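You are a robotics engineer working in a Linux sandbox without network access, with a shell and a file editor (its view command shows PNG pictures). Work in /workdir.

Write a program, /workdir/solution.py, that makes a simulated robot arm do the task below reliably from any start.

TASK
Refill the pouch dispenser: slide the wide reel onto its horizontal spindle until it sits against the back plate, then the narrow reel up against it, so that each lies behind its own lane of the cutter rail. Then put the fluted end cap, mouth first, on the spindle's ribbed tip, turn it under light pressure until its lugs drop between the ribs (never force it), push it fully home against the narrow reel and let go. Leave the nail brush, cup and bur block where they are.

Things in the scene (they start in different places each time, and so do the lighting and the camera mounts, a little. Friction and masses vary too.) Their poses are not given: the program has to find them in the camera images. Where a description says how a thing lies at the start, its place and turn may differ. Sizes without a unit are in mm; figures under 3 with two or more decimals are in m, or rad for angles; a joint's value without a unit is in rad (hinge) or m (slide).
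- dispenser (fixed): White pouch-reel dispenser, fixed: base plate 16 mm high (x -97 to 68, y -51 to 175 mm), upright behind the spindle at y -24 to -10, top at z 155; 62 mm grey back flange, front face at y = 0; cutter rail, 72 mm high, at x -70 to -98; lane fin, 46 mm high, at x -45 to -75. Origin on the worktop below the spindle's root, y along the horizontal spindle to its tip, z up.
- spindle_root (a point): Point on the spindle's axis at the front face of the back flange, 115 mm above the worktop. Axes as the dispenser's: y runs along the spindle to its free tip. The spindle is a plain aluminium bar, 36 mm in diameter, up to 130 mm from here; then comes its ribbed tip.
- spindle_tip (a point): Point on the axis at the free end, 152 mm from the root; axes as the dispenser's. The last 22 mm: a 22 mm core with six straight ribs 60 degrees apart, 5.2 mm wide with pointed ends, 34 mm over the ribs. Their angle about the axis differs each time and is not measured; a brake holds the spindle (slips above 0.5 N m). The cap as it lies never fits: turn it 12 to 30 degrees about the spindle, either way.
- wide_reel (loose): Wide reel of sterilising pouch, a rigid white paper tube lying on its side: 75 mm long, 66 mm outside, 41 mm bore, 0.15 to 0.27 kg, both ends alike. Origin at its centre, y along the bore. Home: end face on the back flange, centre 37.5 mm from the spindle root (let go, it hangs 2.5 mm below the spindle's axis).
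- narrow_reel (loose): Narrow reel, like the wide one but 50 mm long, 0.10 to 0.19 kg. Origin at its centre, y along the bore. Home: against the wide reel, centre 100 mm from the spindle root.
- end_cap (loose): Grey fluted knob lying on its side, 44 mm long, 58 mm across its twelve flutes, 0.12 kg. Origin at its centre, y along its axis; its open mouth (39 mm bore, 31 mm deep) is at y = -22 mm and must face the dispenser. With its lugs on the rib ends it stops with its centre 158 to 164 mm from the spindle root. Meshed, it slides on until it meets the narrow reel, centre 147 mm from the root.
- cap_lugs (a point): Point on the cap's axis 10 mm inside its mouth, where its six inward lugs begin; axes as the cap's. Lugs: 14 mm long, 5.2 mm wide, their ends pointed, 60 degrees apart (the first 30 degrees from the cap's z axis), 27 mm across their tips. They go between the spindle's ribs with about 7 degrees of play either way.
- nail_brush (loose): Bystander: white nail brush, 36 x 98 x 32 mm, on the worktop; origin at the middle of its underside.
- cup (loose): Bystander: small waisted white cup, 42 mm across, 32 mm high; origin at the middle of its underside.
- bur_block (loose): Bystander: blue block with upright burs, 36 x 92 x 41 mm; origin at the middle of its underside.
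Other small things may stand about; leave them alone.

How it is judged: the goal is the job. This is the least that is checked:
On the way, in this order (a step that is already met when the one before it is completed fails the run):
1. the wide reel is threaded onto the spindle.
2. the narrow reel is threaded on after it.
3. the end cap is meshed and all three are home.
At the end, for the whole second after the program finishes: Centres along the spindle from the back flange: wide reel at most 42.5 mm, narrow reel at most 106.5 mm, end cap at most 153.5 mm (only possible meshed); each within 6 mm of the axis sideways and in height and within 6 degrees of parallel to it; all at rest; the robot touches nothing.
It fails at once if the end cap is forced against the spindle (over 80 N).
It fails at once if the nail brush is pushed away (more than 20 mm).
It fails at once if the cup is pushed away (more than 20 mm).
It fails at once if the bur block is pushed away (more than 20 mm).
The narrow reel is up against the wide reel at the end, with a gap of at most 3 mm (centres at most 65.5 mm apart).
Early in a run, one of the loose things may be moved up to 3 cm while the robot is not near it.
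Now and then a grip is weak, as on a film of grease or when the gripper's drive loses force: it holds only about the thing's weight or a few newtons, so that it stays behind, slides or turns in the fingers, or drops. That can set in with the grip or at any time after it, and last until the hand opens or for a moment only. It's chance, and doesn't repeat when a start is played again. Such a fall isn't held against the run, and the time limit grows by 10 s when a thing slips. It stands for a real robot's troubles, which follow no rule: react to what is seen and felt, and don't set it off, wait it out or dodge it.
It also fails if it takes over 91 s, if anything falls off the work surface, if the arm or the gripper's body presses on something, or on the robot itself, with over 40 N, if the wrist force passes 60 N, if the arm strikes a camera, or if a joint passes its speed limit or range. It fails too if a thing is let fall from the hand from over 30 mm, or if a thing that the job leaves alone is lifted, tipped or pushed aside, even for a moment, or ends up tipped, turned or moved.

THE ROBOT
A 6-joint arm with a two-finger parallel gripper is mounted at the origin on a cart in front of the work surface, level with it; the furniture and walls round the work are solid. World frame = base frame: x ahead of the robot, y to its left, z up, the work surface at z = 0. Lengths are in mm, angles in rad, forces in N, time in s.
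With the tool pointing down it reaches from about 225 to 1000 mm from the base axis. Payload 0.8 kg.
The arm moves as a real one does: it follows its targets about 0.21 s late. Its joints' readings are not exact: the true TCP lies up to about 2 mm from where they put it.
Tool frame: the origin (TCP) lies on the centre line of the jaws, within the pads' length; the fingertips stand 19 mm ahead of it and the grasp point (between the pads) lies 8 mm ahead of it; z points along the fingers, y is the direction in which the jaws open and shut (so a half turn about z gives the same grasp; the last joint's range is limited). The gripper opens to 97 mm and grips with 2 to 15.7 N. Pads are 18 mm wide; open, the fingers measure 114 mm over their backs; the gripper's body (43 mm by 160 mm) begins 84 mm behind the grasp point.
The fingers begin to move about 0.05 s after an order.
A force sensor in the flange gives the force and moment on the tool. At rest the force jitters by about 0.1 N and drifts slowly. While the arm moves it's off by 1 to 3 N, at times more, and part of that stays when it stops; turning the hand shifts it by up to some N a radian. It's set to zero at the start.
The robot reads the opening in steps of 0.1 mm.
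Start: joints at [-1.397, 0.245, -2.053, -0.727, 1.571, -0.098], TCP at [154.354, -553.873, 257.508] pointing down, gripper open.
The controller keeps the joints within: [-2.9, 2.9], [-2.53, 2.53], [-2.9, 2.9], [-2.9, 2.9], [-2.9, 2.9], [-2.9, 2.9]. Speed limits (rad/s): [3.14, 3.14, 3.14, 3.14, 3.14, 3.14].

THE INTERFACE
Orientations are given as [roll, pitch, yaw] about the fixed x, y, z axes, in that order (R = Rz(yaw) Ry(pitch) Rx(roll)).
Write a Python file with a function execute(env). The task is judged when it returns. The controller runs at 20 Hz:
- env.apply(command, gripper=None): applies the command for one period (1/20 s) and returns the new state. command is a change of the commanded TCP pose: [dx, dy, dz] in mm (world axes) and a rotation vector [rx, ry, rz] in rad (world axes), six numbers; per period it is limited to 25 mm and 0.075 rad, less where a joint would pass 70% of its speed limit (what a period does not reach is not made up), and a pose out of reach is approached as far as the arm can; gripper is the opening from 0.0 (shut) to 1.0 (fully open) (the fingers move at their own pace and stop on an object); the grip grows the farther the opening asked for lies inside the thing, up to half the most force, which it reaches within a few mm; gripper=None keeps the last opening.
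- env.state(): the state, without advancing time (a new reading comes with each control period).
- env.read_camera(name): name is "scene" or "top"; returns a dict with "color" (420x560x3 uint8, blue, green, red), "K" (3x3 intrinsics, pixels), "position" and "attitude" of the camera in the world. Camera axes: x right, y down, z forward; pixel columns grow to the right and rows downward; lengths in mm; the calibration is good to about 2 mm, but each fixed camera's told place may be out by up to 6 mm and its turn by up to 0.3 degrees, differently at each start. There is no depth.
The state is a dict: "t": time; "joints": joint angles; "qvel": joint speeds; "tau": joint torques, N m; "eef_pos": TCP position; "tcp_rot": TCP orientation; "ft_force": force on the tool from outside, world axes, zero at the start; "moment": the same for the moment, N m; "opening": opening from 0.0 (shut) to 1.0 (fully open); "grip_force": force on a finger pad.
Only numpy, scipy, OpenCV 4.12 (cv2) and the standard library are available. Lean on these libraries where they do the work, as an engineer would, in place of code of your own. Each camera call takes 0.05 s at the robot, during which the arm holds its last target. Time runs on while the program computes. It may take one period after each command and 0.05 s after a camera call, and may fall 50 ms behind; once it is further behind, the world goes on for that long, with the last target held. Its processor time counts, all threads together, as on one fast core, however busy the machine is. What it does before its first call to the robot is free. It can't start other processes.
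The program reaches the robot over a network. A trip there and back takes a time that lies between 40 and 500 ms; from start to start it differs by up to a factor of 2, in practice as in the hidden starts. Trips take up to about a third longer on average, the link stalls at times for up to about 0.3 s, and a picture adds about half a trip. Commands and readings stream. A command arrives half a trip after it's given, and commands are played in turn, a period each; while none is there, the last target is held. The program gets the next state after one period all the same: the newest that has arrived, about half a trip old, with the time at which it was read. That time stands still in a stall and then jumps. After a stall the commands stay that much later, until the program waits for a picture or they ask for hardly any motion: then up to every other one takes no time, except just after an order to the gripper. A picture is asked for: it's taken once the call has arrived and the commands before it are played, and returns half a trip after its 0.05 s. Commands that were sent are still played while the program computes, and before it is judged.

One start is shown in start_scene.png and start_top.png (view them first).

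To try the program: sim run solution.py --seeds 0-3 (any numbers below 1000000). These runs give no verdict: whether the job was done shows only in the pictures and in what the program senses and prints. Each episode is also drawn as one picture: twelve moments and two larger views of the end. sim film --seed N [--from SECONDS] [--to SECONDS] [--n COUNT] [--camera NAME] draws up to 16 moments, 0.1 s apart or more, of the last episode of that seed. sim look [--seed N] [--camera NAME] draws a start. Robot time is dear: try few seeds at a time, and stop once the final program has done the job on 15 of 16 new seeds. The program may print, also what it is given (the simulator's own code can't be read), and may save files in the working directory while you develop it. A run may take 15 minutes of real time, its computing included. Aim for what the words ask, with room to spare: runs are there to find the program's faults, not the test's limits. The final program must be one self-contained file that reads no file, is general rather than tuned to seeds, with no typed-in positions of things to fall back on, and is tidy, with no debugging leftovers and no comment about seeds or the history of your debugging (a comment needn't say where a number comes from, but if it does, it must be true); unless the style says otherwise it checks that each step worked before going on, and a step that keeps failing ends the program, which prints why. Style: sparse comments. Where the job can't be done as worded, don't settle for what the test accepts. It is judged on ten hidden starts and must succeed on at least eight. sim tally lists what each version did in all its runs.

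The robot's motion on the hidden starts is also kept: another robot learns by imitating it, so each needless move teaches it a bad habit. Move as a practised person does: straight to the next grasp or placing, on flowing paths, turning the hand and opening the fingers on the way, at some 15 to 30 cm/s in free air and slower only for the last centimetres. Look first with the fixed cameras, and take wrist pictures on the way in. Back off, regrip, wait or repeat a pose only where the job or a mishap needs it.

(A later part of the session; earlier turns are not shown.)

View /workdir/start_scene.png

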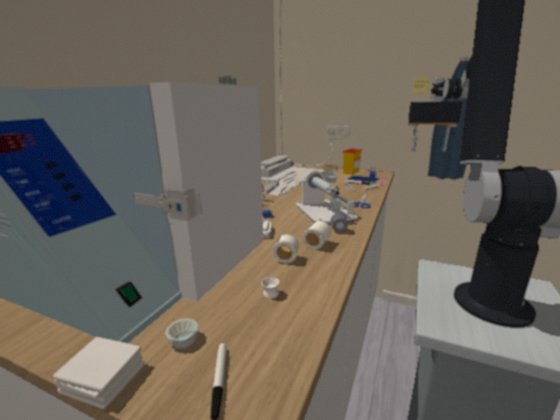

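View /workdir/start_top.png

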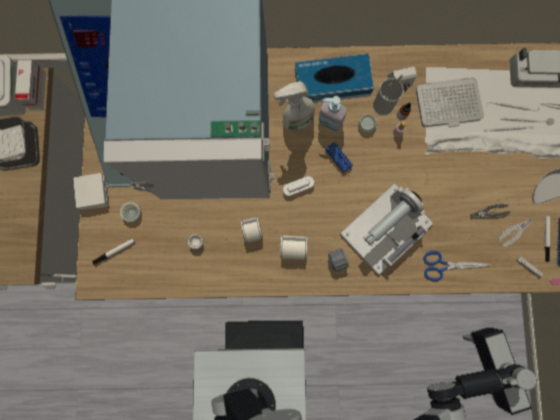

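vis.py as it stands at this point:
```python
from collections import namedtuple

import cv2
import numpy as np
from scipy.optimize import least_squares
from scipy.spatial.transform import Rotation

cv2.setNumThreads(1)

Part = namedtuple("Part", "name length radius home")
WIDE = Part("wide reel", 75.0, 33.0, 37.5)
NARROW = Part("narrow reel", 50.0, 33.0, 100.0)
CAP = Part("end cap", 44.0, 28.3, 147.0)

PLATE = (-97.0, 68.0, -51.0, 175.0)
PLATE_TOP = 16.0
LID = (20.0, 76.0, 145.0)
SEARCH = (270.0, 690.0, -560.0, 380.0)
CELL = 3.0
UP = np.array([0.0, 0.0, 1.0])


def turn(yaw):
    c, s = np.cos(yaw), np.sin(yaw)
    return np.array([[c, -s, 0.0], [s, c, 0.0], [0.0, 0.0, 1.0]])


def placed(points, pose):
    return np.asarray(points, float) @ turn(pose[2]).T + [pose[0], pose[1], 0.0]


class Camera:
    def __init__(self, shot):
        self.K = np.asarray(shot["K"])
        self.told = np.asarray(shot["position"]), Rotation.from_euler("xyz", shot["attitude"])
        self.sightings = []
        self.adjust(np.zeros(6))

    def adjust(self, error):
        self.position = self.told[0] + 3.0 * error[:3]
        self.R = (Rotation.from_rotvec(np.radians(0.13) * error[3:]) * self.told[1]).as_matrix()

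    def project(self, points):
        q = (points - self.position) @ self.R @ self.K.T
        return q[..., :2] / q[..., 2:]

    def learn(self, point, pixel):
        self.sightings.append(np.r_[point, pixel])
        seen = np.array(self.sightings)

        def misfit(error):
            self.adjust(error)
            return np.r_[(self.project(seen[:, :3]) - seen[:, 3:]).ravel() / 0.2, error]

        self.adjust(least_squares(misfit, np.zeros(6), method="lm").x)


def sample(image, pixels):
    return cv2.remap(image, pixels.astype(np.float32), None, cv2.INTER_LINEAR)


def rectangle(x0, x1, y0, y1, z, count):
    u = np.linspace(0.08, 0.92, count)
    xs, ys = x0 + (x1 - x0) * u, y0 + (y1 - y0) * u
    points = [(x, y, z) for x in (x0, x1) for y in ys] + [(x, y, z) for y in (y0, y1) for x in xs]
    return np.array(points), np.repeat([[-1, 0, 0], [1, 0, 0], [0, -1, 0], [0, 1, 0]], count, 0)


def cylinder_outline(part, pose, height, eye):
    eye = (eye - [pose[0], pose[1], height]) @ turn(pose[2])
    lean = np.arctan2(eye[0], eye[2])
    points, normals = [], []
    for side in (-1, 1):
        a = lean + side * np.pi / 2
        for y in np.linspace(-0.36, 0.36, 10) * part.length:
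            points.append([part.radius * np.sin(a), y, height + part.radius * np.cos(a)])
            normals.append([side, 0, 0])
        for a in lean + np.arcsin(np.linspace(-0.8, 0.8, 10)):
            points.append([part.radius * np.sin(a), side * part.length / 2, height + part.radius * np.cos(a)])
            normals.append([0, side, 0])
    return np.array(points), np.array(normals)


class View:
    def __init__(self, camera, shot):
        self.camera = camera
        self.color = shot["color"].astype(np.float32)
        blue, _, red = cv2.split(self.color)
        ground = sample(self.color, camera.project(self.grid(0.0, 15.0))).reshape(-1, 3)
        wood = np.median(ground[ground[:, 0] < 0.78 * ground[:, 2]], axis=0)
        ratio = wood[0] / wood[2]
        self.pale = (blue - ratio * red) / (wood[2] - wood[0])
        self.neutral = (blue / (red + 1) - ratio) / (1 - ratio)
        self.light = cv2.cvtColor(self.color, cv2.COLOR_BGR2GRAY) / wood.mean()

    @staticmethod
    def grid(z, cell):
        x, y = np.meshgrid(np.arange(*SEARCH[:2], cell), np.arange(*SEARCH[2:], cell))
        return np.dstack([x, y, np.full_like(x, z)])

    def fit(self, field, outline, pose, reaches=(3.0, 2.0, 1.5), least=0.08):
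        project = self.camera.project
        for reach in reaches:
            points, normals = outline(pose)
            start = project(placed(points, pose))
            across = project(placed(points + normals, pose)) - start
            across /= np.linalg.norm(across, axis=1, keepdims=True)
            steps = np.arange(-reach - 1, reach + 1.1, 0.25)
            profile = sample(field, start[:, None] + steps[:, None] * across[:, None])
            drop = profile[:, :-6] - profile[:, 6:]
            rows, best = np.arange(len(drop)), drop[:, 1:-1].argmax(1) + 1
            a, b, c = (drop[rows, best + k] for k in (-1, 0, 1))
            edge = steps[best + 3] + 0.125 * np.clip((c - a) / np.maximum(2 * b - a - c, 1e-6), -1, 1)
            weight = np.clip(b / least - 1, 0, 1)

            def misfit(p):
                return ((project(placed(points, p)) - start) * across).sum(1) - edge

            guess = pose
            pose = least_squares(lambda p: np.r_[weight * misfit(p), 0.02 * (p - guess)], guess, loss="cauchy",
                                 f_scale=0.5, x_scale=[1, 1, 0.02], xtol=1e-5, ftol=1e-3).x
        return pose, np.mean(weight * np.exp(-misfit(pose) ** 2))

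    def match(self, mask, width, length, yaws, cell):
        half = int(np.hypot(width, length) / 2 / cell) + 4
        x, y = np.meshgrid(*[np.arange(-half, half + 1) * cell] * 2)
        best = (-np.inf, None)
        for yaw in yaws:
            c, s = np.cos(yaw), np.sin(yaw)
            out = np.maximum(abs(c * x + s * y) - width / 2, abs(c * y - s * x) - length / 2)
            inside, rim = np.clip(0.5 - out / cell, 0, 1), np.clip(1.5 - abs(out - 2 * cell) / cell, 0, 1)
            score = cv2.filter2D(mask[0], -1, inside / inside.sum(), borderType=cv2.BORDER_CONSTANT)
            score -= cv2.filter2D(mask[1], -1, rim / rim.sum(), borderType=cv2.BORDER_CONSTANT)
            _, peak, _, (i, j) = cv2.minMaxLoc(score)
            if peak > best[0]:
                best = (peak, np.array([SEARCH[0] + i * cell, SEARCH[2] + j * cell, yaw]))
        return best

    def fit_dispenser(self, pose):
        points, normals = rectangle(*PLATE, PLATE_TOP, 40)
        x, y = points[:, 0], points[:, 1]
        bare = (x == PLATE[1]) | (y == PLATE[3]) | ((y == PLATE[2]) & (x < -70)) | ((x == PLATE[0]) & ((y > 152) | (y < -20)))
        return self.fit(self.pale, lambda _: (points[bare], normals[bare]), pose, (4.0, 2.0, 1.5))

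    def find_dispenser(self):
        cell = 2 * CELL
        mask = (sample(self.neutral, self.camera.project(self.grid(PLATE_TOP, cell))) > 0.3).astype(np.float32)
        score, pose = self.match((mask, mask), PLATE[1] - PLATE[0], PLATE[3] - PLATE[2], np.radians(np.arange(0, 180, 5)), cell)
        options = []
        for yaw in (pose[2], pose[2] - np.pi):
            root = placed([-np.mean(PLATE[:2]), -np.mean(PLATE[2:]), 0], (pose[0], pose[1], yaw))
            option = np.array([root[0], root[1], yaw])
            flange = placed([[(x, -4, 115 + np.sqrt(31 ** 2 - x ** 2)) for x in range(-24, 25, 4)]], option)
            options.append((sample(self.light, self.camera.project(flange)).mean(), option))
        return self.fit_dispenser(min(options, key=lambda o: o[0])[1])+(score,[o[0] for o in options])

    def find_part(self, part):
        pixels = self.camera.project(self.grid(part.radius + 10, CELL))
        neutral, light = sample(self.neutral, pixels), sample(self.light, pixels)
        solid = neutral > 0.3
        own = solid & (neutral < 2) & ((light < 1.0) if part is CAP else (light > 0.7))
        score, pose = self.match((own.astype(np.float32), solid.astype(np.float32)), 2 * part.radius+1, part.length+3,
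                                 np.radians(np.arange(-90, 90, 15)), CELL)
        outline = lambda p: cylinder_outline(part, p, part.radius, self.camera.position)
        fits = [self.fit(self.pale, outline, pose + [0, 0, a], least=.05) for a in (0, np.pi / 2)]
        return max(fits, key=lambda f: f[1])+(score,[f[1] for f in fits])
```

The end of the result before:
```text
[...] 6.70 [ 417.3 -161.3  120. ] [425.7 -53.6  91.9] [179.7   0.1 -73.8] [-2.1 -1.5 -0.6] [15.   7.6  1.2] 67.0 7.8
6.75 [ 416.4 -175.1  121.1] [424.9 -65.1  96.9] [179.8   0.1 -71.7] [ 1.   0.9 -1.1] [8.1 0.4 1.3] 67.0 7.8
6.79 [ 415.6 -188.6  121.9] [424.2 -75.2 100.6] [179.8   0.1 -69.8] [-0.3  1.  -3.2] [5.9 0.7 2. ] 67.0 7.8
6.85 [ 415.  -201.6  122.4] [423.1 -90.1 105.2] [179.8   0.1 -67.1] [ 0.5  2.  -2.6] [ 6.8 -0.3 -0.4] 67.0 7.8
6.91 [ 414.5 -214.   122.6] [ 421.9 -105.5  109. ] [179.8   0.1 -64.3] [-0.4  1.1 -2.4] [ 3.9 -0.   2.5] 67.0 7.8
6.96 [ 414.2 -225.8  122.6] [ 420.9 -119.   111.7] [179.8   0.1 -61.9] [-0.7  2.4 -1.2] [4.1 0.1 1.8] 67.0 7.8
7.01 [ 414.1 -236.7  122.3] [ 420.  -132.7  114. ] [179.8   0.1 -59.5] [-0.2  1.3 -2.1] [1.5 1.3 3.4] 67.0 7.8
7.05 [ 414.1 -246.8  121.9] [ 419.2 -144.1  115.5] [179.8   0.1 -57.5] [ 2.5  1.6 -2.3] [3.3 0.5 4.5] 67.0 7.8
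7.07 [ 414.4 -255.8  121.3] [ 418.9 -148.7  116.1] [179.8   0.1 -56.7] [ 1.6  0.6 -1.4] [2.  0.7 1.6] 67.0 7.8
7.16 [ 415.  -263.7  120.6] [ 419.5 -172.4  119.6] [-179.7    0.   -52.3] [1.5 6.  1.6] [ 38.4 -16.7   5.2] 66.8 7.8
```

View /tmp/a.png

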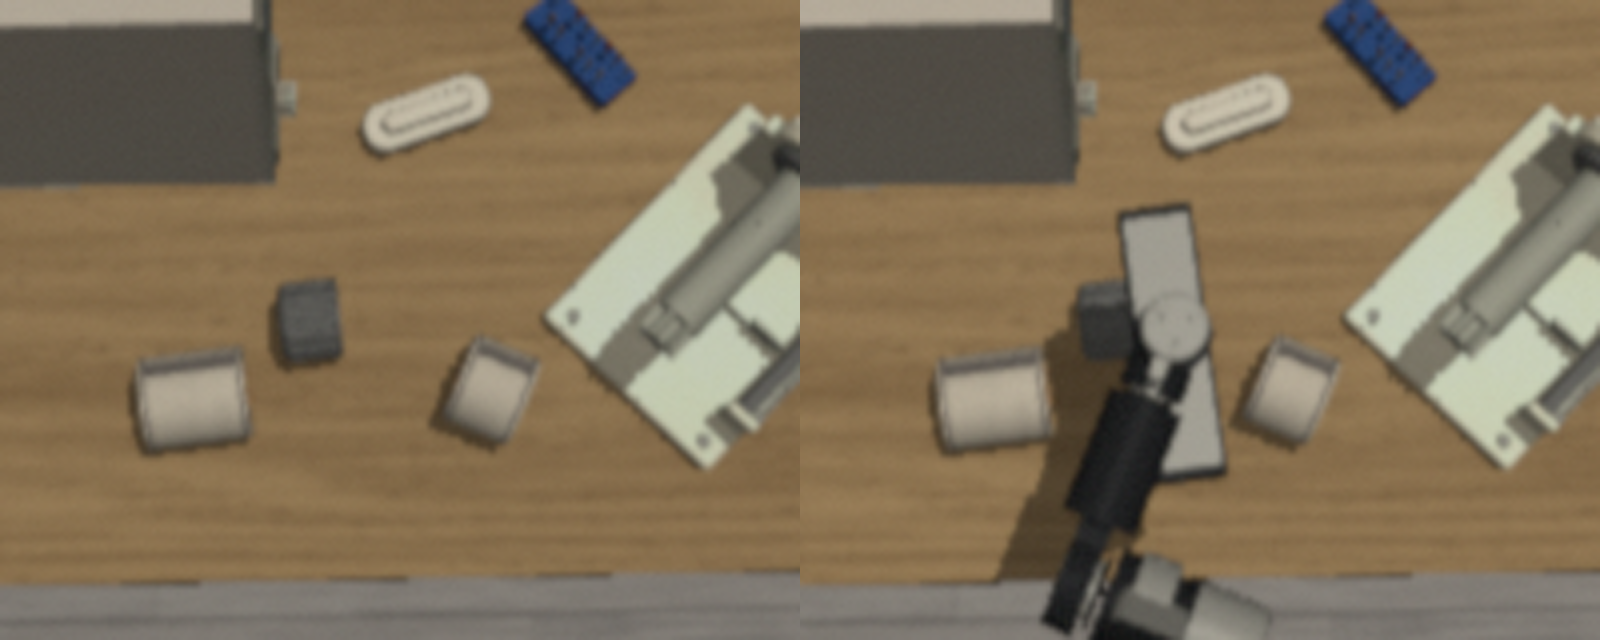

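```bash
cd /workdir; sim film --seed 1 --from 3.4 --to 7.15 --n 16 --camera top; cp pics/part_*_1.png /tmp/; ls pics
```

View /workdir/pics/part_0_1.png

```text
picture: /workdir/pics/part_1_1.png
film_17_0.png
film_18_1.png
look_1.png
part_0_1.png
part_1_1.png
```

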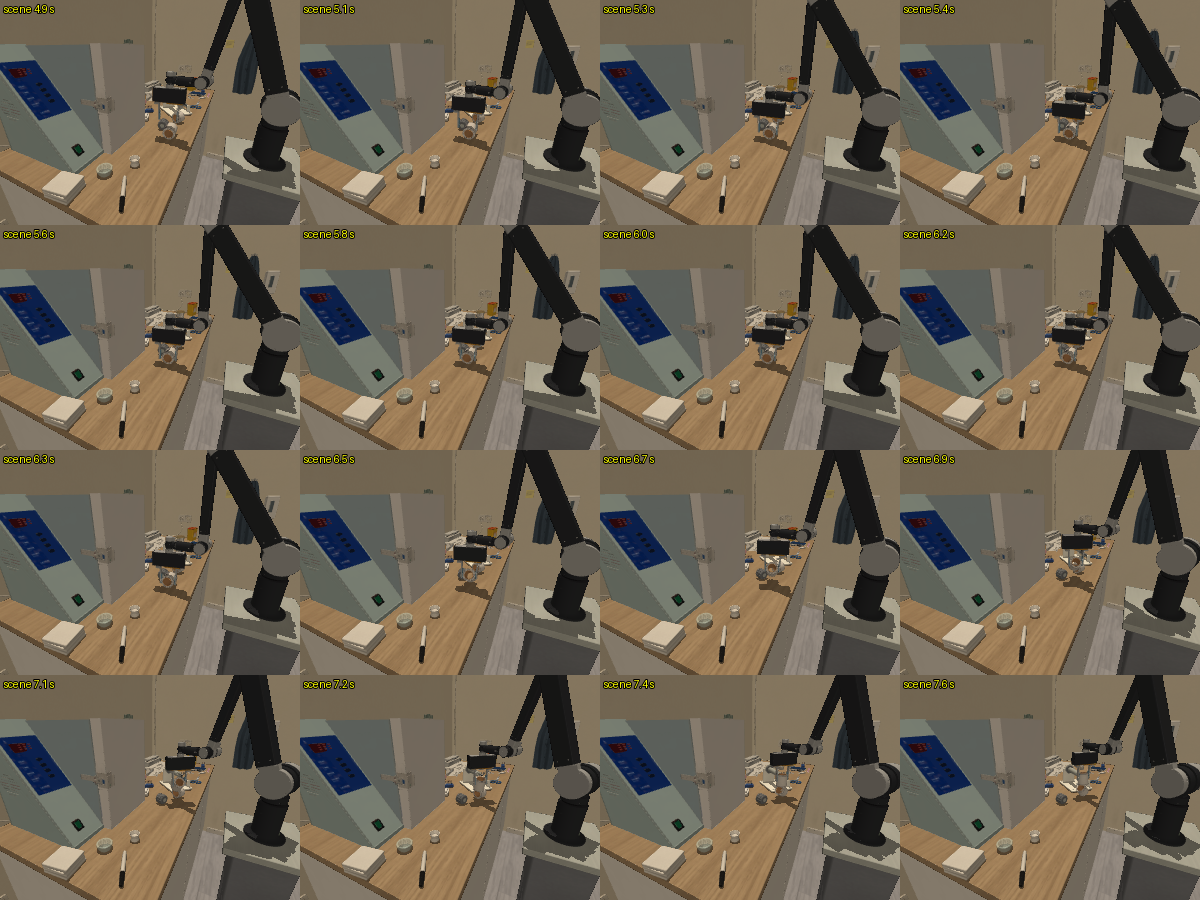

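```bash
cd /workdir; cat > zf.py <<'E'
import cv2,sys,numpy as np
a=cv2.imread(sys.argv[1]); x0,x1,y0,y1=map(int,sys.argv[2:6]); f=480/(x1-x0)
cv2.imwrite('/tmp/a.png',np.vstack([np.hstack([cv2.resize(a[r*225+y0:r*225+y1,c*300+x0:c*300+x1],None,fx=f,fy=f,interpolation=2) for c in range(4)]) for r in range(a.shape[0]//225)]))
E
python3 zf.py pics/part_1_1.png 110 200 95 155
```

View /tmp/a.png

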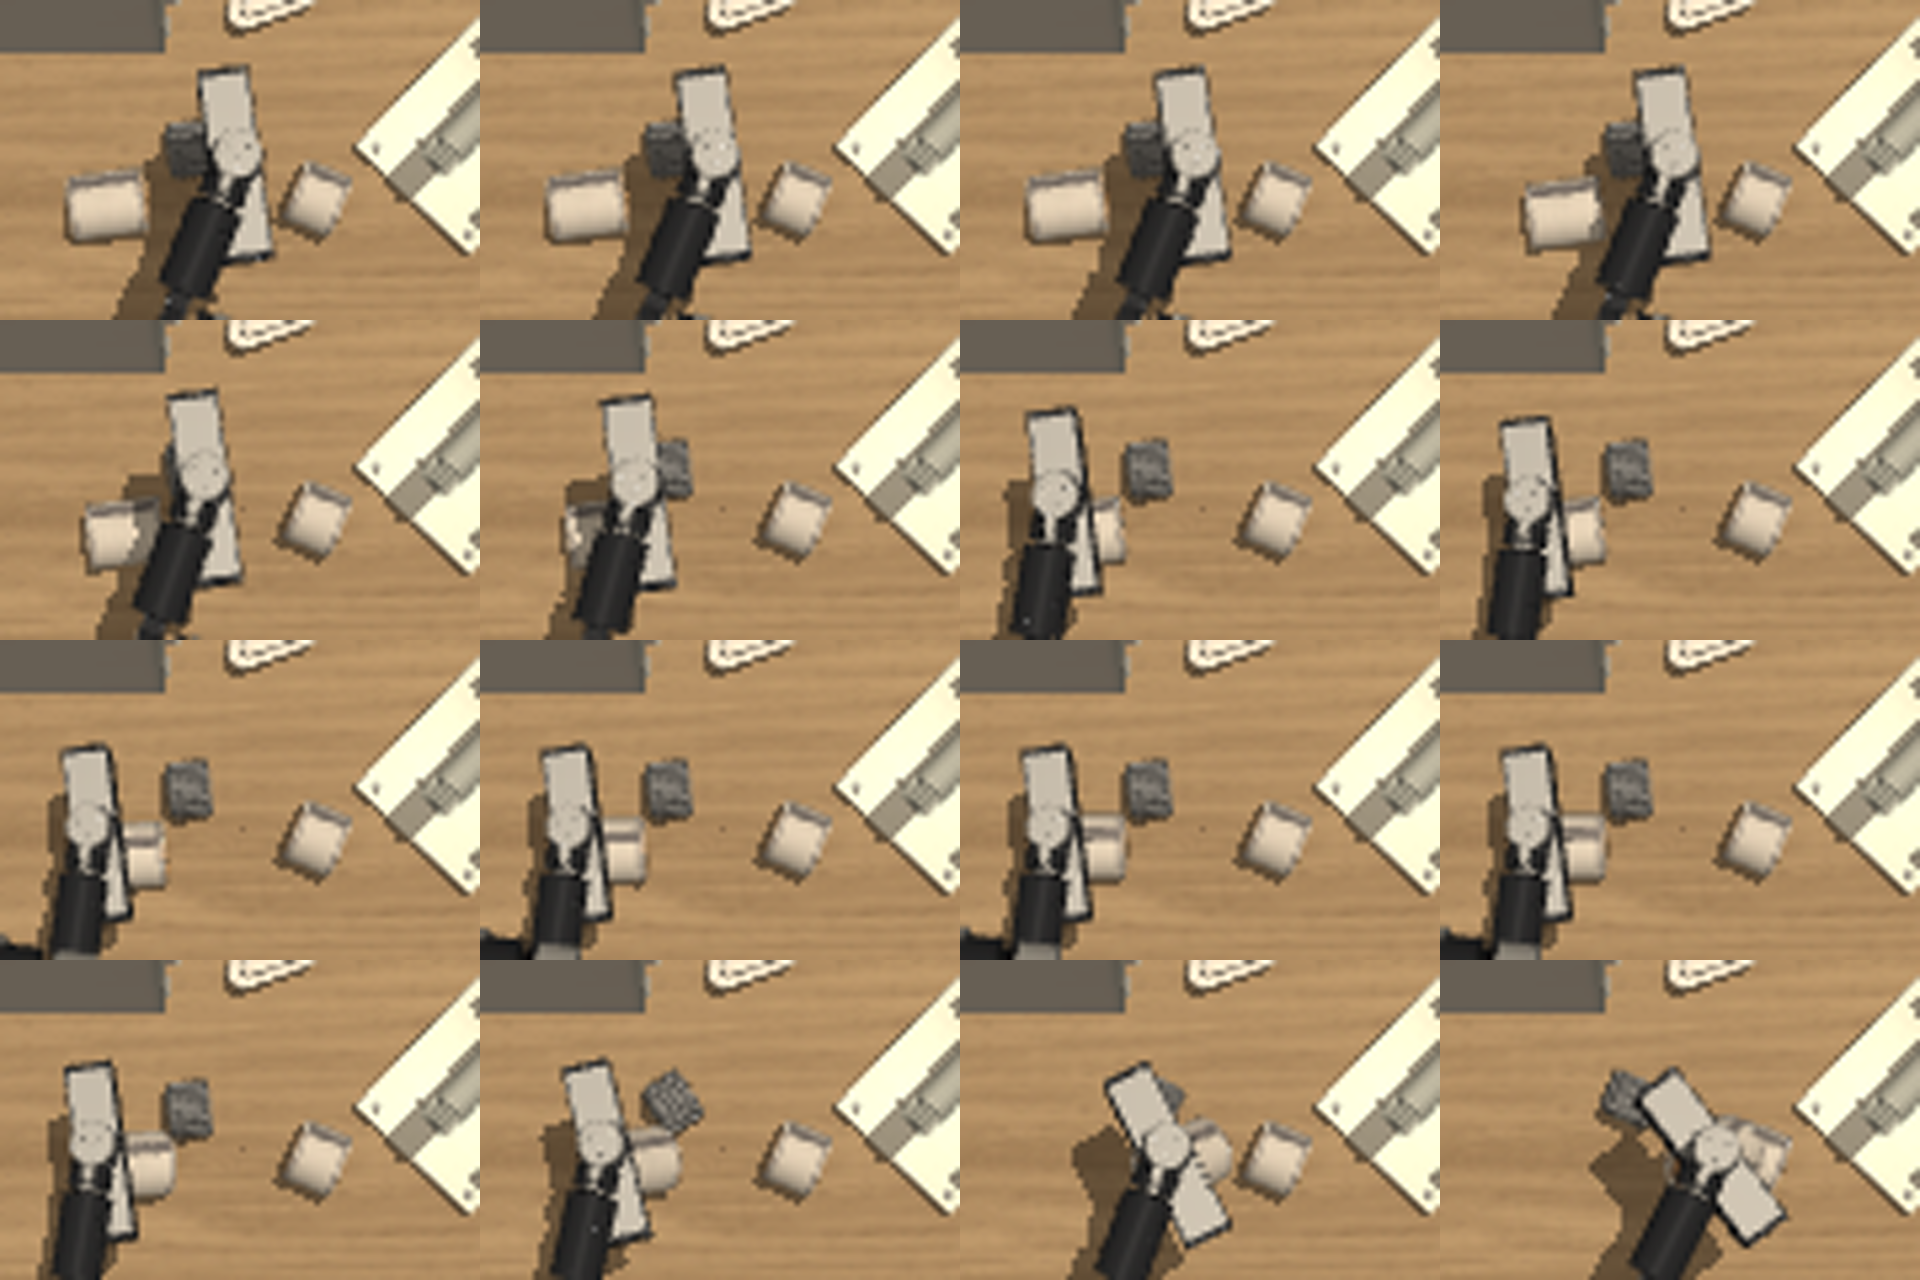

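```bash
cd /workdir; cat > solution.py <<'E'
"""Refill the pouch dispenser: two reels and the end cap onto the spindle.

Lengths in mm, angles in rad. A pose is (x, y, yaw) on the worktop, its y axis along the bore or spindle.
"""
from collections import namedtuple

import cv2
import numpy as np
from scipy.interpolate import BSpline
from scipy.optimize import least_squares
from scipy.spatial.transform import Rotation

cv2.setNumThreads(1)

Part = namedtuple("Part", "name length radius home")
WIDE = Part("wide reel", 75.0, 33.0, 37.5)
NARROW = Part("narrow reel", 50.0, 33.0, 100.0)
CAP = Part("end cap", 44.0, 28.3, 147.0)
PARTS = (WIDE, NARROW, CAP)

PLATE = (-97.0, 68.0, -51.0, 175.0)
PLATE_TOP = 16.0
AXIS = 115.0
TIP = 152.0

STROKE = 97.0
DEPTH = 2.0  # a held part's axis lies this far ahead of the TCP
LID = (20.2, 75.2, -151.0)  # light top of the gripper's body: half sizes and tool z
SEARCH = (270.0, 690.0, -560.0, 380.0)
DT = 0.05
UP = np.array([0.0, 0.0, 1.0])


class Mishap(Exception):
    """A step went wrong and may be tried again."""


class Abort(Exception):
    """The job cannot go on."""


def turn(yaw):
    c, s = np.cos(yaw), np.sin(yaw)
    return np.array([[c, -s, 0.0], [s, c, 0.0], [0.0, 0.0, 1.0]])


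def placed(points, pose):
    return np.asarray(points, float) @ turn(pose[2]).T + [pose[0], pose[1], 0.0]


def local(points, pose):
    return (points - np.array([pose[0], pose[1], 0.0])) @ turn(pose[2])


def tool(yaw, roll=0.0):
    """Fingers down, astride an axis at this yaw, rolled about that axis."""
    return Rotation.from_euler("xyz", [np.pi + roll, 0.0, yaw - np.pi / 2])


def lattice(*axes):
    return np.stack(np.meshgrid(*axes), -1).reshape(-1, 3).astype(float)


def tube(radius, y0, y1, z):
    a, y = np.meshgrid(np.arange(0, 2 * np.pi, np.pi / 8), np.linspace(y0, y1, int((y1 - y0) / 12) + 2))
    return np.c_[radius * np.sin(a.ravel()), y.ravel(), z + radius * np.cos(a.ravel())]


def rectangle(x0, x1, y0, y1, z, count):
    """Points along the four sides, and their outward normals."""
    u = np.linspace(0.08, 0.92, count)
    xs, ys = x0 + (x1 - x0) * u, y0 + (y1 - y0) * u
    points = [(x, y, z) for x in (x0, x1) for y in ys] + [(x, y, z) for y in (y0, y1) for x in xs]
    return np.array(points), np.repeat([[-1.0, 0, 0], [1, 0, 0], [0, -1, 0], [0, 1, 0]], count, 0)


def cylinder_outline(part, pose, eye, height):
    """Flanks and upper rims of a lying cylinder seen from above, and their outward normals."""
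    eye = local(eye, pose)
    lean = np.arctan2(eye[0], eye[2] - height)
    u, one = np.linspace(-0.8, 0.8, 10), np.ones(10)
    angle = lean + np.r_[-one * np.pi / 2, one * np.pi / 2, np.arcsin(u), np.arcsin(u)]
    y = np.r_[0.9 * u, 0.9 * u, -one, one] * part.length / 2
    points = np.c_[part.radius * np.sin(angle), y, height + part.radius * np.cos(angle)]
    return points, np.repeat([[-1.0, 0, 0], [1, 0, 0], [0, -1, 0], [0, 1, 0]], 10, 0)


def sample(image, pixels):
    flat = pixels.reshape(-1, pixels.shape[-2], 2).astype(np.float32)
    return cv2.remap(image, flat, None, cv2.INTER_LINEAR).reshape(pixels.shape[:-1] + image.shape[2:])


def ground(window, z, cell):
    x, y = np.meshgrid(np.arange(*window[:2], cell), np.arange(*window[2:], cell))
    return np.dstack([x, y, np.full_like(x, z)])


class Camera:
    """Pinhole camera whose told pose is corrected from sightings of the hand."""

    def __init__(self, shot):
        self.K = np.asarray(shot["K"])
        self.size = shot["color"].shape[:2]
        self.told = np.asarray(shot["position"]), Rotation.from_euler("xyz", shot["attitude"])
        self.sightings = []
        self.adjust(np.zeros(6))

    def adjust(self, error):
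        self.position = self.told[0] + 3.0 * error[:3]
        self.R = (Rotation.from_rotvec(np.radians(0.13) * error[3:]) * self.told[1]).as_matrix()

    def project(self, points):
        q = (points - self.position) @ self.R @ self.K.T
        return q[..., :2] / q[..., 2:]

    def learn(self, point, pixel, spread):
        self.sightings.append(np.r_[point, pixel, spread])
        seen = np.array(self.sightings)

        def misfit(error):
            self.adjust(error)
            return np.r_[((self.project(seen[:, :3]) - seen[:, 3:5]) / seen[:, 5:]).ravel(), error]

        self.adjust(least_squares(misfit, np.zeros(6), method="lm").x)

    def unobstructed(self, position, rotation):
        """Mask of the pixels that the hand and wrist leave in view."""
        body = rotation.apply(lattice([-26, 26], [-85, 85], [-151, -76])) + position
        fingers = rotation.apply(lattice([-13, 13], [-60, 60], [-76, 19])) + position
        wrist = rotation.apply([0, 0, -190]) + position
        heading = np.arctan2(wrist[1], wrist[0]) - np.arcsin(55 / np.hypot(*wrist[:2]))
        link = lattice([-400, 26], [-32, 32], [-30, 40]) @ turn(heading).T + wrist
        mask = np.ones(self.size, np.uint8)
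        for solid in (body, fingers, link):
            cv2.fillConvexPoly(mask, cv2.convexHull(self.project(solid).round().astype(np.int32)), 0)
        return mask


class View:
    """One picture. Wood keeps its blue-to-red ratio in any shade, so `pale` and `neutral` are zero on it."""

    def __init__(self, camera, shot, state):
        self.camera = camera
        self.hand = state["eef_pos"], Rotation.from_euler("xyz", state["tcp_rot"])
        color = shot["color"].astype(np.float32)
        blue, _, red = cv2.split(color)
        worktop = sample(color, camera.project(ground(SEARCH, 0.0, 15.0))).reshape(-1, 3)
        wood = np.median(worktop[worktop[:, 0] < 0.78 * worktop[:, 2]], axis=0)
        ratio = wood[0] / wood[2]
        self.pale = (blue - ratio * red) / (wood[2] - wood[0])
        self.neutral = (blue / (red + 1) - ratio) / (1 - ratio)
        self.light = cv2.cvtColor(color, cv2.COLOR_BGR2GRAY) / wood.mean()

    def edges(self, field, points, normals, reach):
        """The steepest outward drop of the field near each point: pixel, direction, offset and size."""
        start = self.camera.project(points)
        across = self.camera.project(points + normals) - start
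        across /= np.linalg.norm(across, axis=1, keepdims=True)
        steps = np.arange(-reach - 1, reach + 1.1, 0.25)
        profile = sample(field, start[:, None] + steps[:, None] * across[:, None])
        drop = profile[:, :-6] - profile[:, 6:]
        best = drop[:, 1:-1].argmax(1) + 1
        a, b, c = (drop[np.arange(len(drop)), best + k] for k in (-1, 0, 1))
        return start, across, steps[best + 3] + 0.125 * np.clip((c - a) / np.maximum(2 * b - a - c, 1e-6), -1, 1), b

    def fit(self, outline, pose, reach, contrast, visible=None):
        """Refine a pose on the edges of `pale`; returns it and the share of the visible outline that fits."""
        for reach in (reach, 2.0, 1.5):
            points, normals = outline(pose)
            start, across, offset, size = self.edges(self.pale, placed(points, pose), normals @ turn(pose[2]).T, reach)
            seen = np.ones(len(points)) if visible is None else sample(visible, start)
            weight = seen * np.clip(size / contrast - 1, 0, 1)

            def misfit(p):
                return ((self.camera.project(placed(points, p)) - start) * across).sum(1) - offset

            guess = pose
            pose = least_squares(lambda p: np.r_[weight * misfit(p), 0.02 * (p - guess)], guess, loss="cauchy",
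                                 f_scale=0.5, x_scale=[1, 1, 0.02], xtol=1e-5, ftol=1e-3).x
        return pose, np.sum(weight * np.exp(-misfit(pose) ** 2)) / max(seen.sum(), 0.4 * len(seen))

    @staticmethod
    def match(own, solid, width, length, yaws, window, cell):
        """Pose of the rectangle best filled by `own` and least bordered by `solid`."""
        half = int(np.hypot(width, length) / 2 / cell) + 4
        x, y = np.meshgrid(*[np.arange(-half, half + 1) * cell] * 2)
        found = []
        for yaw in yaws:
            c, s = np.cos(yaw), np.sin(yaw)
            out = np.maximum(abs(c * x + s * y) - width / 2, abs(c * y - s * x) - length / 2) / cell
            inside, rim = np.clip(0.5 - out, 0, 1), np.clip(1.5 - abs(out - 2), 0, 1)
            score = cv2.filter2D(own, -1, inside / inside.sum(), borderType=cv2.BORDER_CONSTANT)
            score -= cv2.filter2D(solid, -1, rim / rim.sum(), borderType=cv2.BORDER_CONSTANT)
            _, peak, _, (i, j) = cv2.minMaxLoc(score)
            found.append((peak, window[0] + i * cell, window[2] + j * cell, yaw))
        return np.array(max(found)[1:])

    def fit_dispenser(self, pose):
        points, normals = rectangle(*PLATE, PLATE_TOP, 40)
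        x, y = points[:, 0], points[:, 1]
        bare = (x == PLATE[1]) | (y == PLATE[3]) | ((x < -70) & ((y < -20) | (y > TIP)))
        pose, quality = self.fit(lambda _: (points[bare], normals[bare]), pose, 4.0, 0.08)
        if quality < 0.6:
            raise Abort("the dispenser is not in view")
        return pose

    def find_dispenser(self):
        solid = np.float32(sample(self.neutral, self.camera.project(ground(SEARCH, PLATE_TOP, 6.0))) > 0.3)
        x, y, yaw = self.match(solid, solid, PLATE[1] - PLATE[0], PLATE[3] - PLATE[2],
                               np.radians(np.arange(0, 180, 5)), SEARCH, 6.0)
        root = [-np.mean(PLATE[:2]), -np.mean(PLATE[2:]), 0]
        poses = [np.r_[placed(root, (x, y, a))[:2], a] for a in (yaw, yaw - np.pi)]
        flange = [(31 * np.sin(a), -4, AXIS + 31 * np.cos(a)) for a in np.linspace(-0.9, 0.9, 13)]
        return self.fit_dispenser(min(poses, key=lambda p: sample(self.light, self.camera.project(placed(flange, p))).mean()))

    def find_part(self, part, near=None):
        """Pose of a part lying on the worktop, close to `near` or anywhere; None if it isn't seen."""
        if near is None:
            window, yaws, flips = SEARCH, np.radians(np.arange(-90, 90, 15)), (0, np.pi / 2)
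        else:
            window = (near[0] - 81, near[0] + 81, near[1] - 81, near[1] + 81)
            yaws, flips = near[2] + np.radians(np.arange(-30, 31, 10)), (0,)
        visible = self.camera.unobstructed(*self.hand)
        pixels = self.camera.project(ground(window, part.radius + 10, 3.0))
        neutral, light, seen = (sample(f, pixels) for f in (self.neutral, self.light, visible))
        solid = neutral > 0.3
        own = solid & (neutral < 2) & ((light < 1.0) if part is CAP else (light > 0.4))
        rough = self.match(np.float32(np.where(seen, own, 0.4)), np.float32(np.where(seen, solid, 0.3)),
                           2 * part.radius + 1, part.length + 3, yaws, window, 3.0)
        fits = [self.fit(lambda p: cylinder_outline(part, p, self.camera.position, part.radius),
                         rough + [0, 0, a], 3.0, 0.04, visible) for a in flips]
        pose, quality = max(fits, key=lambda f: f[1])
        print("  find", part.name, pose.round(2), round(quality, 2))
        return pose if quality > 0.72 else None

    def sight_hand(self, spread):
        """Correct the camera's pose from the gripper's lid, seen from above."""
        position, rotation = self.hand
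        points, normals = rectangle(-LID[0], LID[0], -LID[1], LID[1], LID[2], 24)
        ends = abs(points[:, 1]) > 30
        outline = rotation.apply(points[ends]) + position[2] * UP, rotation.apply(normals[ends])
        pose, quality = self.fit(lambda _: outline, np.r_[position[:2], 0], 5.5, 0.1)
        print("  lid", (pose - np.r_[position[:2], 0]).round(2), round(quality, 2))
        if quality > 0.45:
            centre = rotation.apply([0, 0, LID[2]]) + position
            self.camera.learn(centre, self.camera.project(centre + np.r_[pose[:2] - position[:2], 0]), spread)

    def clutter(self, known):
        """Obstacle points for whatever else stands on the worktop; big things count as tall."""
        grid = ground(SEARCH, 10.0, 6.0)
        solid = np.uint8(sample(self.neutral, self.camera.project(grid)) > 0.4)
        _, labels, stats, _ = cv2.connectedComponentsWithStats(solid)
        beyond_edge = np.isin(labels, labels[:, 0])
        ours = np.isin(labels, [labels.flat[np.linalg.norm(grid[..., :2] - k, axis=2).argmin()] for k in known])
        border = (solid > cv2.erode(solid, None)) & ~beyond_edge & ~ours
        tall = border & (stats[labels, cv2.CC_STAT_AREA] > 400)
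        return np.vstack([grid[border] + 20 * UP] + [grid[tall] + z * UP for z in range(70, 320, 60)])


def route(start, through, speed=280.0):
    """Positions and orientations, one a period, along a spline from rest to rest.

    `start` is (position, rotation); `through` is (control points, rotation, the stretch of the way to turn in).
    """
    points, rotation, (begin, end) = through
    control = np.array([start[0], *points])
    k = min(2, len(control) - 1)
    curve = BSpline(np.r_[[0] * k, np.linspace(0, 1, len(control) - k + 1), [1] * k], control, k)(np.linspace(0, 1, 160))
    way = np.r_[0, np.cumsum(np.linalg.norm(np.diff(curve, axis=0), axis=1) + 1e-6)]
    swing = (rotation * start[1].inv()).as_rotvec()
    share = np.interp(way / way[-1], [begin, end], [0, 1])
    effort = np.r_[0, np.cumsum(np.maximum(np.diff(way) / speed, np.diff(share) * np.linalg.norm(swing) / 1.2))]
    ramp = min(0.35, np.sqrt(0.35 * effort[-1]))
    t = np.linspace(0, effort[-1] + ramp, int((effort[-1] + ramp) / DT) + 2)
    pace = np.minimum(np.minimum(t, t[-1] - t), ramp)
    done = np.cumsum(pace[1:] + pace[:-1]) + 1e-9
    done *= effort[-1] / done[-1]
    positions = np.column_stack([np.interp(done, effort, c) for c in curve.T])
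    return positions, Rotation.from_rotvec(np.outer(np.interp(done, effort, share), swing)) * start[1]


def clearance(path, opening, obstacles):
    """Least distance of the fingers and the gripper's body from the obstacles and the worktop along a path."""
    positions, matrices = path[0][::-2], path[1].as_matrix()[::-2]
    close = (obstacles[:, :2] > positions[:, :2].min(0) - 150) & (obstacles[:, :2] < positions[:, :2].max(0) + 150)
    q = (obstacles[close.all(1)] - positions[:, None]) @ matrices
    q[..., :2] = abs(q[..., :2])
    finger = np.maximum(abs(q - [0, opening / 2 + 4.5, -30]) - [9, 4.5, 49], 0)
    body = np.maximum(abs(q - [0, 0, -115]) - [21.5, 80, 39], 0)
    tips = positions[:, 2] + 19 * matrices[:, 2, 2] - (opening / 2 + 9) * abs(matrices[:, 2, 1])
    return min(np.sqrt(np.minimum((finger ** 2).sum(2), (body ** 2).sum(2)).min(initial=1e4)), tips.min() + 4)


class Arm:
    def __init__(self, env):
        self.env = env
        self.state = env.state()
        self.position = np.array(self.state["eef_pos"])
        self.rotation = Rotation.from_euler("xyz", self.state["tcp_rot"])
        self.forces = [self.state["ft_force"]]

    @property
    def pose(self):
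        return self.position, self.rotation

    @property
    def opening(self):
        return self.state["opening"] * STROKE

    def force(self, periods=2):
        return np.mean(self.forces[-periods:], axis=0)

    def step(self, position, rotation, opening=None):
        change = np.r_[position - self.position, (rotation * self.rotation.inv()).as_rotvec()]
        self.state = self.env.apply(change, None if opening is None else min(opening / STROKE, 1.0))
        self.position, self.rotation = position, rotation
        self.forces.append(self.state["ft_force"])

    def hold(self, seconds, opening=None):
        for _ in range(round(seconds / DT)):
            self.step(*self.pose, opening)

    def follow(self, path, opening=None, stop=lambda: False):
        """Returns whether the end of the path was reached."""
        for position, rotation in zip(*path):
            self.step(position, rotation, opening)
            if stop():
                return False
        return True

    def glide(self, points, rotation=None, span=(0, 1), speed=280.0, **options):
        rotation = self.rotation if rotation is None else rotation
        return self.follow(route(self.pose, (points, rotation, span), speed), **options)

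    def picture(self, name):
        shot = self.env.read_camera(name)
        self.state = self.env.state()
        return shot


class Job:
    def __init__(self, env):
        self.arm = Arm(env)
        shot = self.arm.picture("top")
        self.top = Camera(shot)
        self.first = View(self.top, shot, self.arm.state)
        self.dispenser = self.first.find_dispenser()
        self.lying = {part: self.first.find_part(part) for part in PARTS}
        for part, pose in self.lying.items():
            if pose is None:
                raise Abort(f"the {part.name} is not in view")
        self.clutter = self.first.clutter([placed([0, 80, 0], self.dispenser)[:2]] + [p[:2] for p in self.lying.values()])

    def look(self):
        shot = self.arm.picture("top")
        return View(self.top, shot, self.arm.state)

    def calibrate(self, view, spread):
        view.sight_hand(spread)
        self.dispenser = self.first.fit_dispenser(self.dispenser)

    def obstacles(self, but):
        fixed = [tube(18, 0, TIP, AXIS), lattice(range(-40, 41, 10), [-24, -10], [100, 130, 155]),
                 lattice([-98, -84, -70], range(-20, 165, 10), [40, 72]), rectangle(*PLATE, PLATE_TOP, 20)[0]]
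        fixed += [tube(p.radius, p.home - p.length / 2, p.home + p.length / 2, AXIS) for p in PARTS if p not in self.lying]
        loose = [placed(tube(p.radius, -p.length / 2, p.length / 2, p.radius), pose)
                 for p, pose in self.lying.items() if p is not but]
        return np.vstack([placed(np.vstack(fixed), self.dispenser), self.clutter] + loose)

    def plan_grasp(self, part, obstacles):
        """TCP position, rotation and opening that clear the neighbours, upright and wide open if possible."""
        x, y, yaw = self.lying[part]
        yaw = (yaw + np.radians(65)) % np.pi - np.radians(65)
        for roll in np.radians([0, -10, 10, -20, 20]):
            rotation = tool(yaw, roll)
            grasp = np.array([x, y, part.radius]) - rotation.apply([0, 0, DEPTH])
            drop = grasp + np.outer(np.arange(120, -1, -10), UP), Rotation.concatenate([rotation] * 13)
            for opening in 2 * part.radius + np.array([26, 18, 11]):
                if clearance(drop, opening, obstacles) > 6:
                    return grasp, rotation, opening
        raise Abort(f"the {part.name} lies where the hand cannot take it")

    @staticmethod
    def descent(start, grasp, rotation):
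        above = grasp + max(start[0][2] - grasp[2] - 8, 60) * UP
        return route(start, ([above, grasp + 45 * UP, grasp], rotation, (0, 0.5)), 220.0)

    def approach(self, part):
        """Come close above the part, just far enough along its axis to leave it in the camera's view."""
        arm, pose, obstacles = self.arm, self.lying[part], self.obstacles(part)
        grasp, rotation, opening = self.plan_grasp(part, obstacles)
        outline = self.top.project(placed(cylinder_outline(part, pose, self.top.position, part.radius)[0], pose))
        spots = [grasp + rotation.apply([s, 0, 0]) + h * UP for s in range(-90, 91, 15) for h in (70, 105, 145)]
        spots.sort(key=lambda s: np.linalg.norm(s - arm.position) + 1.5 * np.linalg.norm(s - grasp))
        for spot in spots:
            if sample(self.top.unobstructed(spot, rotation), outline).mean() < 0.6:
                continue
            if clearance(self.descent((spot, rotation), grasp, rotation), opening, obstacles) < 6:
                continue
            for points, span in self.ways(spot):
                path = route(arm.pose, (points, rotation, span))
                if clearance((path[0][4:], path[1][4:]), opening, obstacles) > 7:
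                    return arm.follow(path, opening)
        raise Abort(f"there is no clear way to the {part.name}")

    def ways(self, goal):
        """Control points of ever higher arcs to the goal, each with the stretch in which the hand turns."""
        here = self.arm.position
        if here[2] > 200:
            return [([np.r_[(0.3 * here + 0.7 * goal)[:2], z], goal], (0, 0.9)) for z in (190, 230, 270)]
        out = placed([0, 190, 0], self.dispenser)
        ahead = here + 0.6 * (out - here) * [1, 1, 0] if local(here, self.dispenser)[1] < 170 else here
        return [([np.r_[ahead[:2], z], np.r_[(0.2 * ahead + 0.8 * goal)[:2], z], goal], (0.35, 1)) for z in (150, 190)] + [
            ([np.r_[here[:2], 230], np.r_[goal[:2], 230], goal], (0.35, 0.8))]

    def pick(self, part):
        arm = self.arm
        self.approach(part)
        if not self.top.sightings:
            arm.hold(0.35)
        view = self.look()
        if not self.top.sightings:
            self.calibrate(view, 0.4)
        self.lying[part] = view.find_part(part, self.lying[part])
        if self.lying[part] is None:
            raise Abort("lost")
        grasp, rotation, opening = self.plan_grasp(part, self.obstacles(part))
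        arm.follow(self.descent(arm.pose, grasp, rotation), opening)
        arm.hold(0.2)
        arm.hold(0.35, 0.0)
        return grasp

    def on_axis(self, y, roll=0.0):
        rotation = tool(self.dispenser[2], roll)
        return placed([0, y, AXIS], self.dispenser) - rotation.apply([0, 0, DEPTH]), rotation

    def carry(self, part, grasp):
        arm = self.arm
        y = TIP + part.length / 2 + 10
        goal, rotation = self.on_axis(y)
        top = np.r_[grasp[:2], 135]
        arm.glide([grasp + 50 * UP, top, self.on_axis(y + 30)[0] + 8 * UP, goal], rotation, (0.25, 0.9))
        arm.hold(0.3)
        arm.picture("scene")
        if part is not CAP:
            self.calibrate(self.look(), 0.15)
        return y

    def thread(self, part, y):
        arm = self.arm
        axis, zero = turn(self.dispenser[2])[:, 1], arm.state["ft_force"]
        while y > part.home - 7:
            y -= DT * (35 if y > 122 + part.length / 2 else np.clip(6 * (y - part.home - 2), 12, 100))
            arm.step(*self.on_axis(y))
            if (arm.force() - zero) @ axis > 5:
                break

    def mesh(self, y):
        arm = self.arm
        axis, zero = turn(self.dispenser[2])[:, 1], arm.state["ft_force"]
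        roll = 0.0
        for _ in range(240):
            push = (arm.force() - zero) @ axis
            depth = local(arm.state["eef_pos"], self.dispenser)[1]
            if y > 166:
                y -= DT * np.clip(5 * (y - 163), 10, 35)
            else:
                y -= DT * np.clip(1.5 * (5 - push), -8, 8)
                if depth > 153:
                    roll -= DT * np.radians(18) * np.clip((push - 2) / 2, 0, 1)
                elif push > 4.5 and depth < 150:
                    break
            if roll < -np.radians(55) or y < 140:
                break
            arm.step(*self.on_axis(y, roll))
        arm.hold(0.2)
        arm.picture("scene")
        arm.picture("top")

    def run(self):
        arm = self.arm
        for part in PARTS:
            y = self.carry(part, self.pick(part))
            if part is CAP:
                self.mesh(y)
            else:
                self.thread(part, y)
            arm.hold(0.25, 2 * part.radius + 26)
            del self.lying[part]
        arm.glide([self.on_axis(200)[0] + 20 * UP, self.on_axis(240)[0] + 50 * UP], tool(self.dispenser[2]), (0.4, 1))
        arm.hold(0.2)
        self.look()


def execute(env):
    try:
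        Job(env).run()
    except Abort as reason:
        print("Stopped:", reason)
E
cat > mk.py <<'E'
# dev.py = solution + recorder
src=open('solution.py').read()
open('dev.py','w').write(src+'''
_execute=execute
def execute(env):
    import pickle,time,sys
    log=[];pics=[];jobs=[]
    class Rec:
        def state(s): return env.state()
        def tag(s):
            f=sys._getframe(2)
            while f and not isinstance(f.f_locals.get('self'),Job): f=f.f_back
            j=f.f_locals['self']; jobs[:]=[j]; n=f.f_code.co_name
            if n=='look': n=f.f_back.f_code.co_name
            return n,j
        def apply(s,c,g=None):
            n,j=s.tag(); st=env.apply(c,g); log.append((n,j.arm.position+c[:3],st,g,j.dispenser)); return st
        def read_camera(s,name):
            p=env.read_camera(name); n,j=s.tag(); pics.append((n,name,p,env.state(),getattr(j,'dispenser',None),list(j.top.sightings) if hasattr(j,'top') else [],len(getattr(j,'lying',[0]*3)))); return p
    try: _execute(Rec())
    finally: pickle.dump((log,pics),open('data/r_%d.pkl'%time.time_ns(),'wb'))
''')
E
cat > go.sh <<'E'
python3 mk.py
for s in "$@"; do sim run dev.py --seeds $s; mv data/r_* data/run$s.pkl; done
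E
cat > pl.py <<'E'
from solution import *
import pickle,sys
np.set_printoptions(precision=1,suppress=True,linewidth=200)
log,pics=pickle.load(open(f'data/run{sys.argv[1]}.pkl','rb')); t0,t1,k=map(float,sys.argv[2:5])
for i,(tag,p,s,g,D) in enumerate(log):
    R=turn(D[2])
    if i%k==0 and t0<s['t']<t1: print(tag,'%.2f'%s['t'],local(p,D),local(s['eef_pos'],D),'%.1f'%(np.degrees(s['tcp_rot'][0])%360-180),s['ft_force']@R,'%.2f %.1f %.1f'%(s['moment'][2],s['opening']*97,s['grip_force']))
ims=[]
for n,name,p,s,D,_,_ in pics[1:]:
    c=Camera(p).project(s['eef_pos']+[0,0,30]).astype(int); h=80 if name=='top' else 50
    im=cv2.resize(cv2.getRectSubPix(p['color'],(2*h,2*h),tuple(map(float,c))),(400,400),interpolation=2); cv2.putText(im,'%s %.1f'%(n,s['t']),(5,20),0,.6,(0,0,255),2); ims.append(im)
ims+=[ims[0]*0]*(-len(ims)%5)
cv2.imwrite('/tmp/a.png',np.vstack([np.hstack(ims[i:i+5]) for i in range(0,len(ims),5)]))
E
bash go.sh 1; python3 pl.py 1 4 60 3
```

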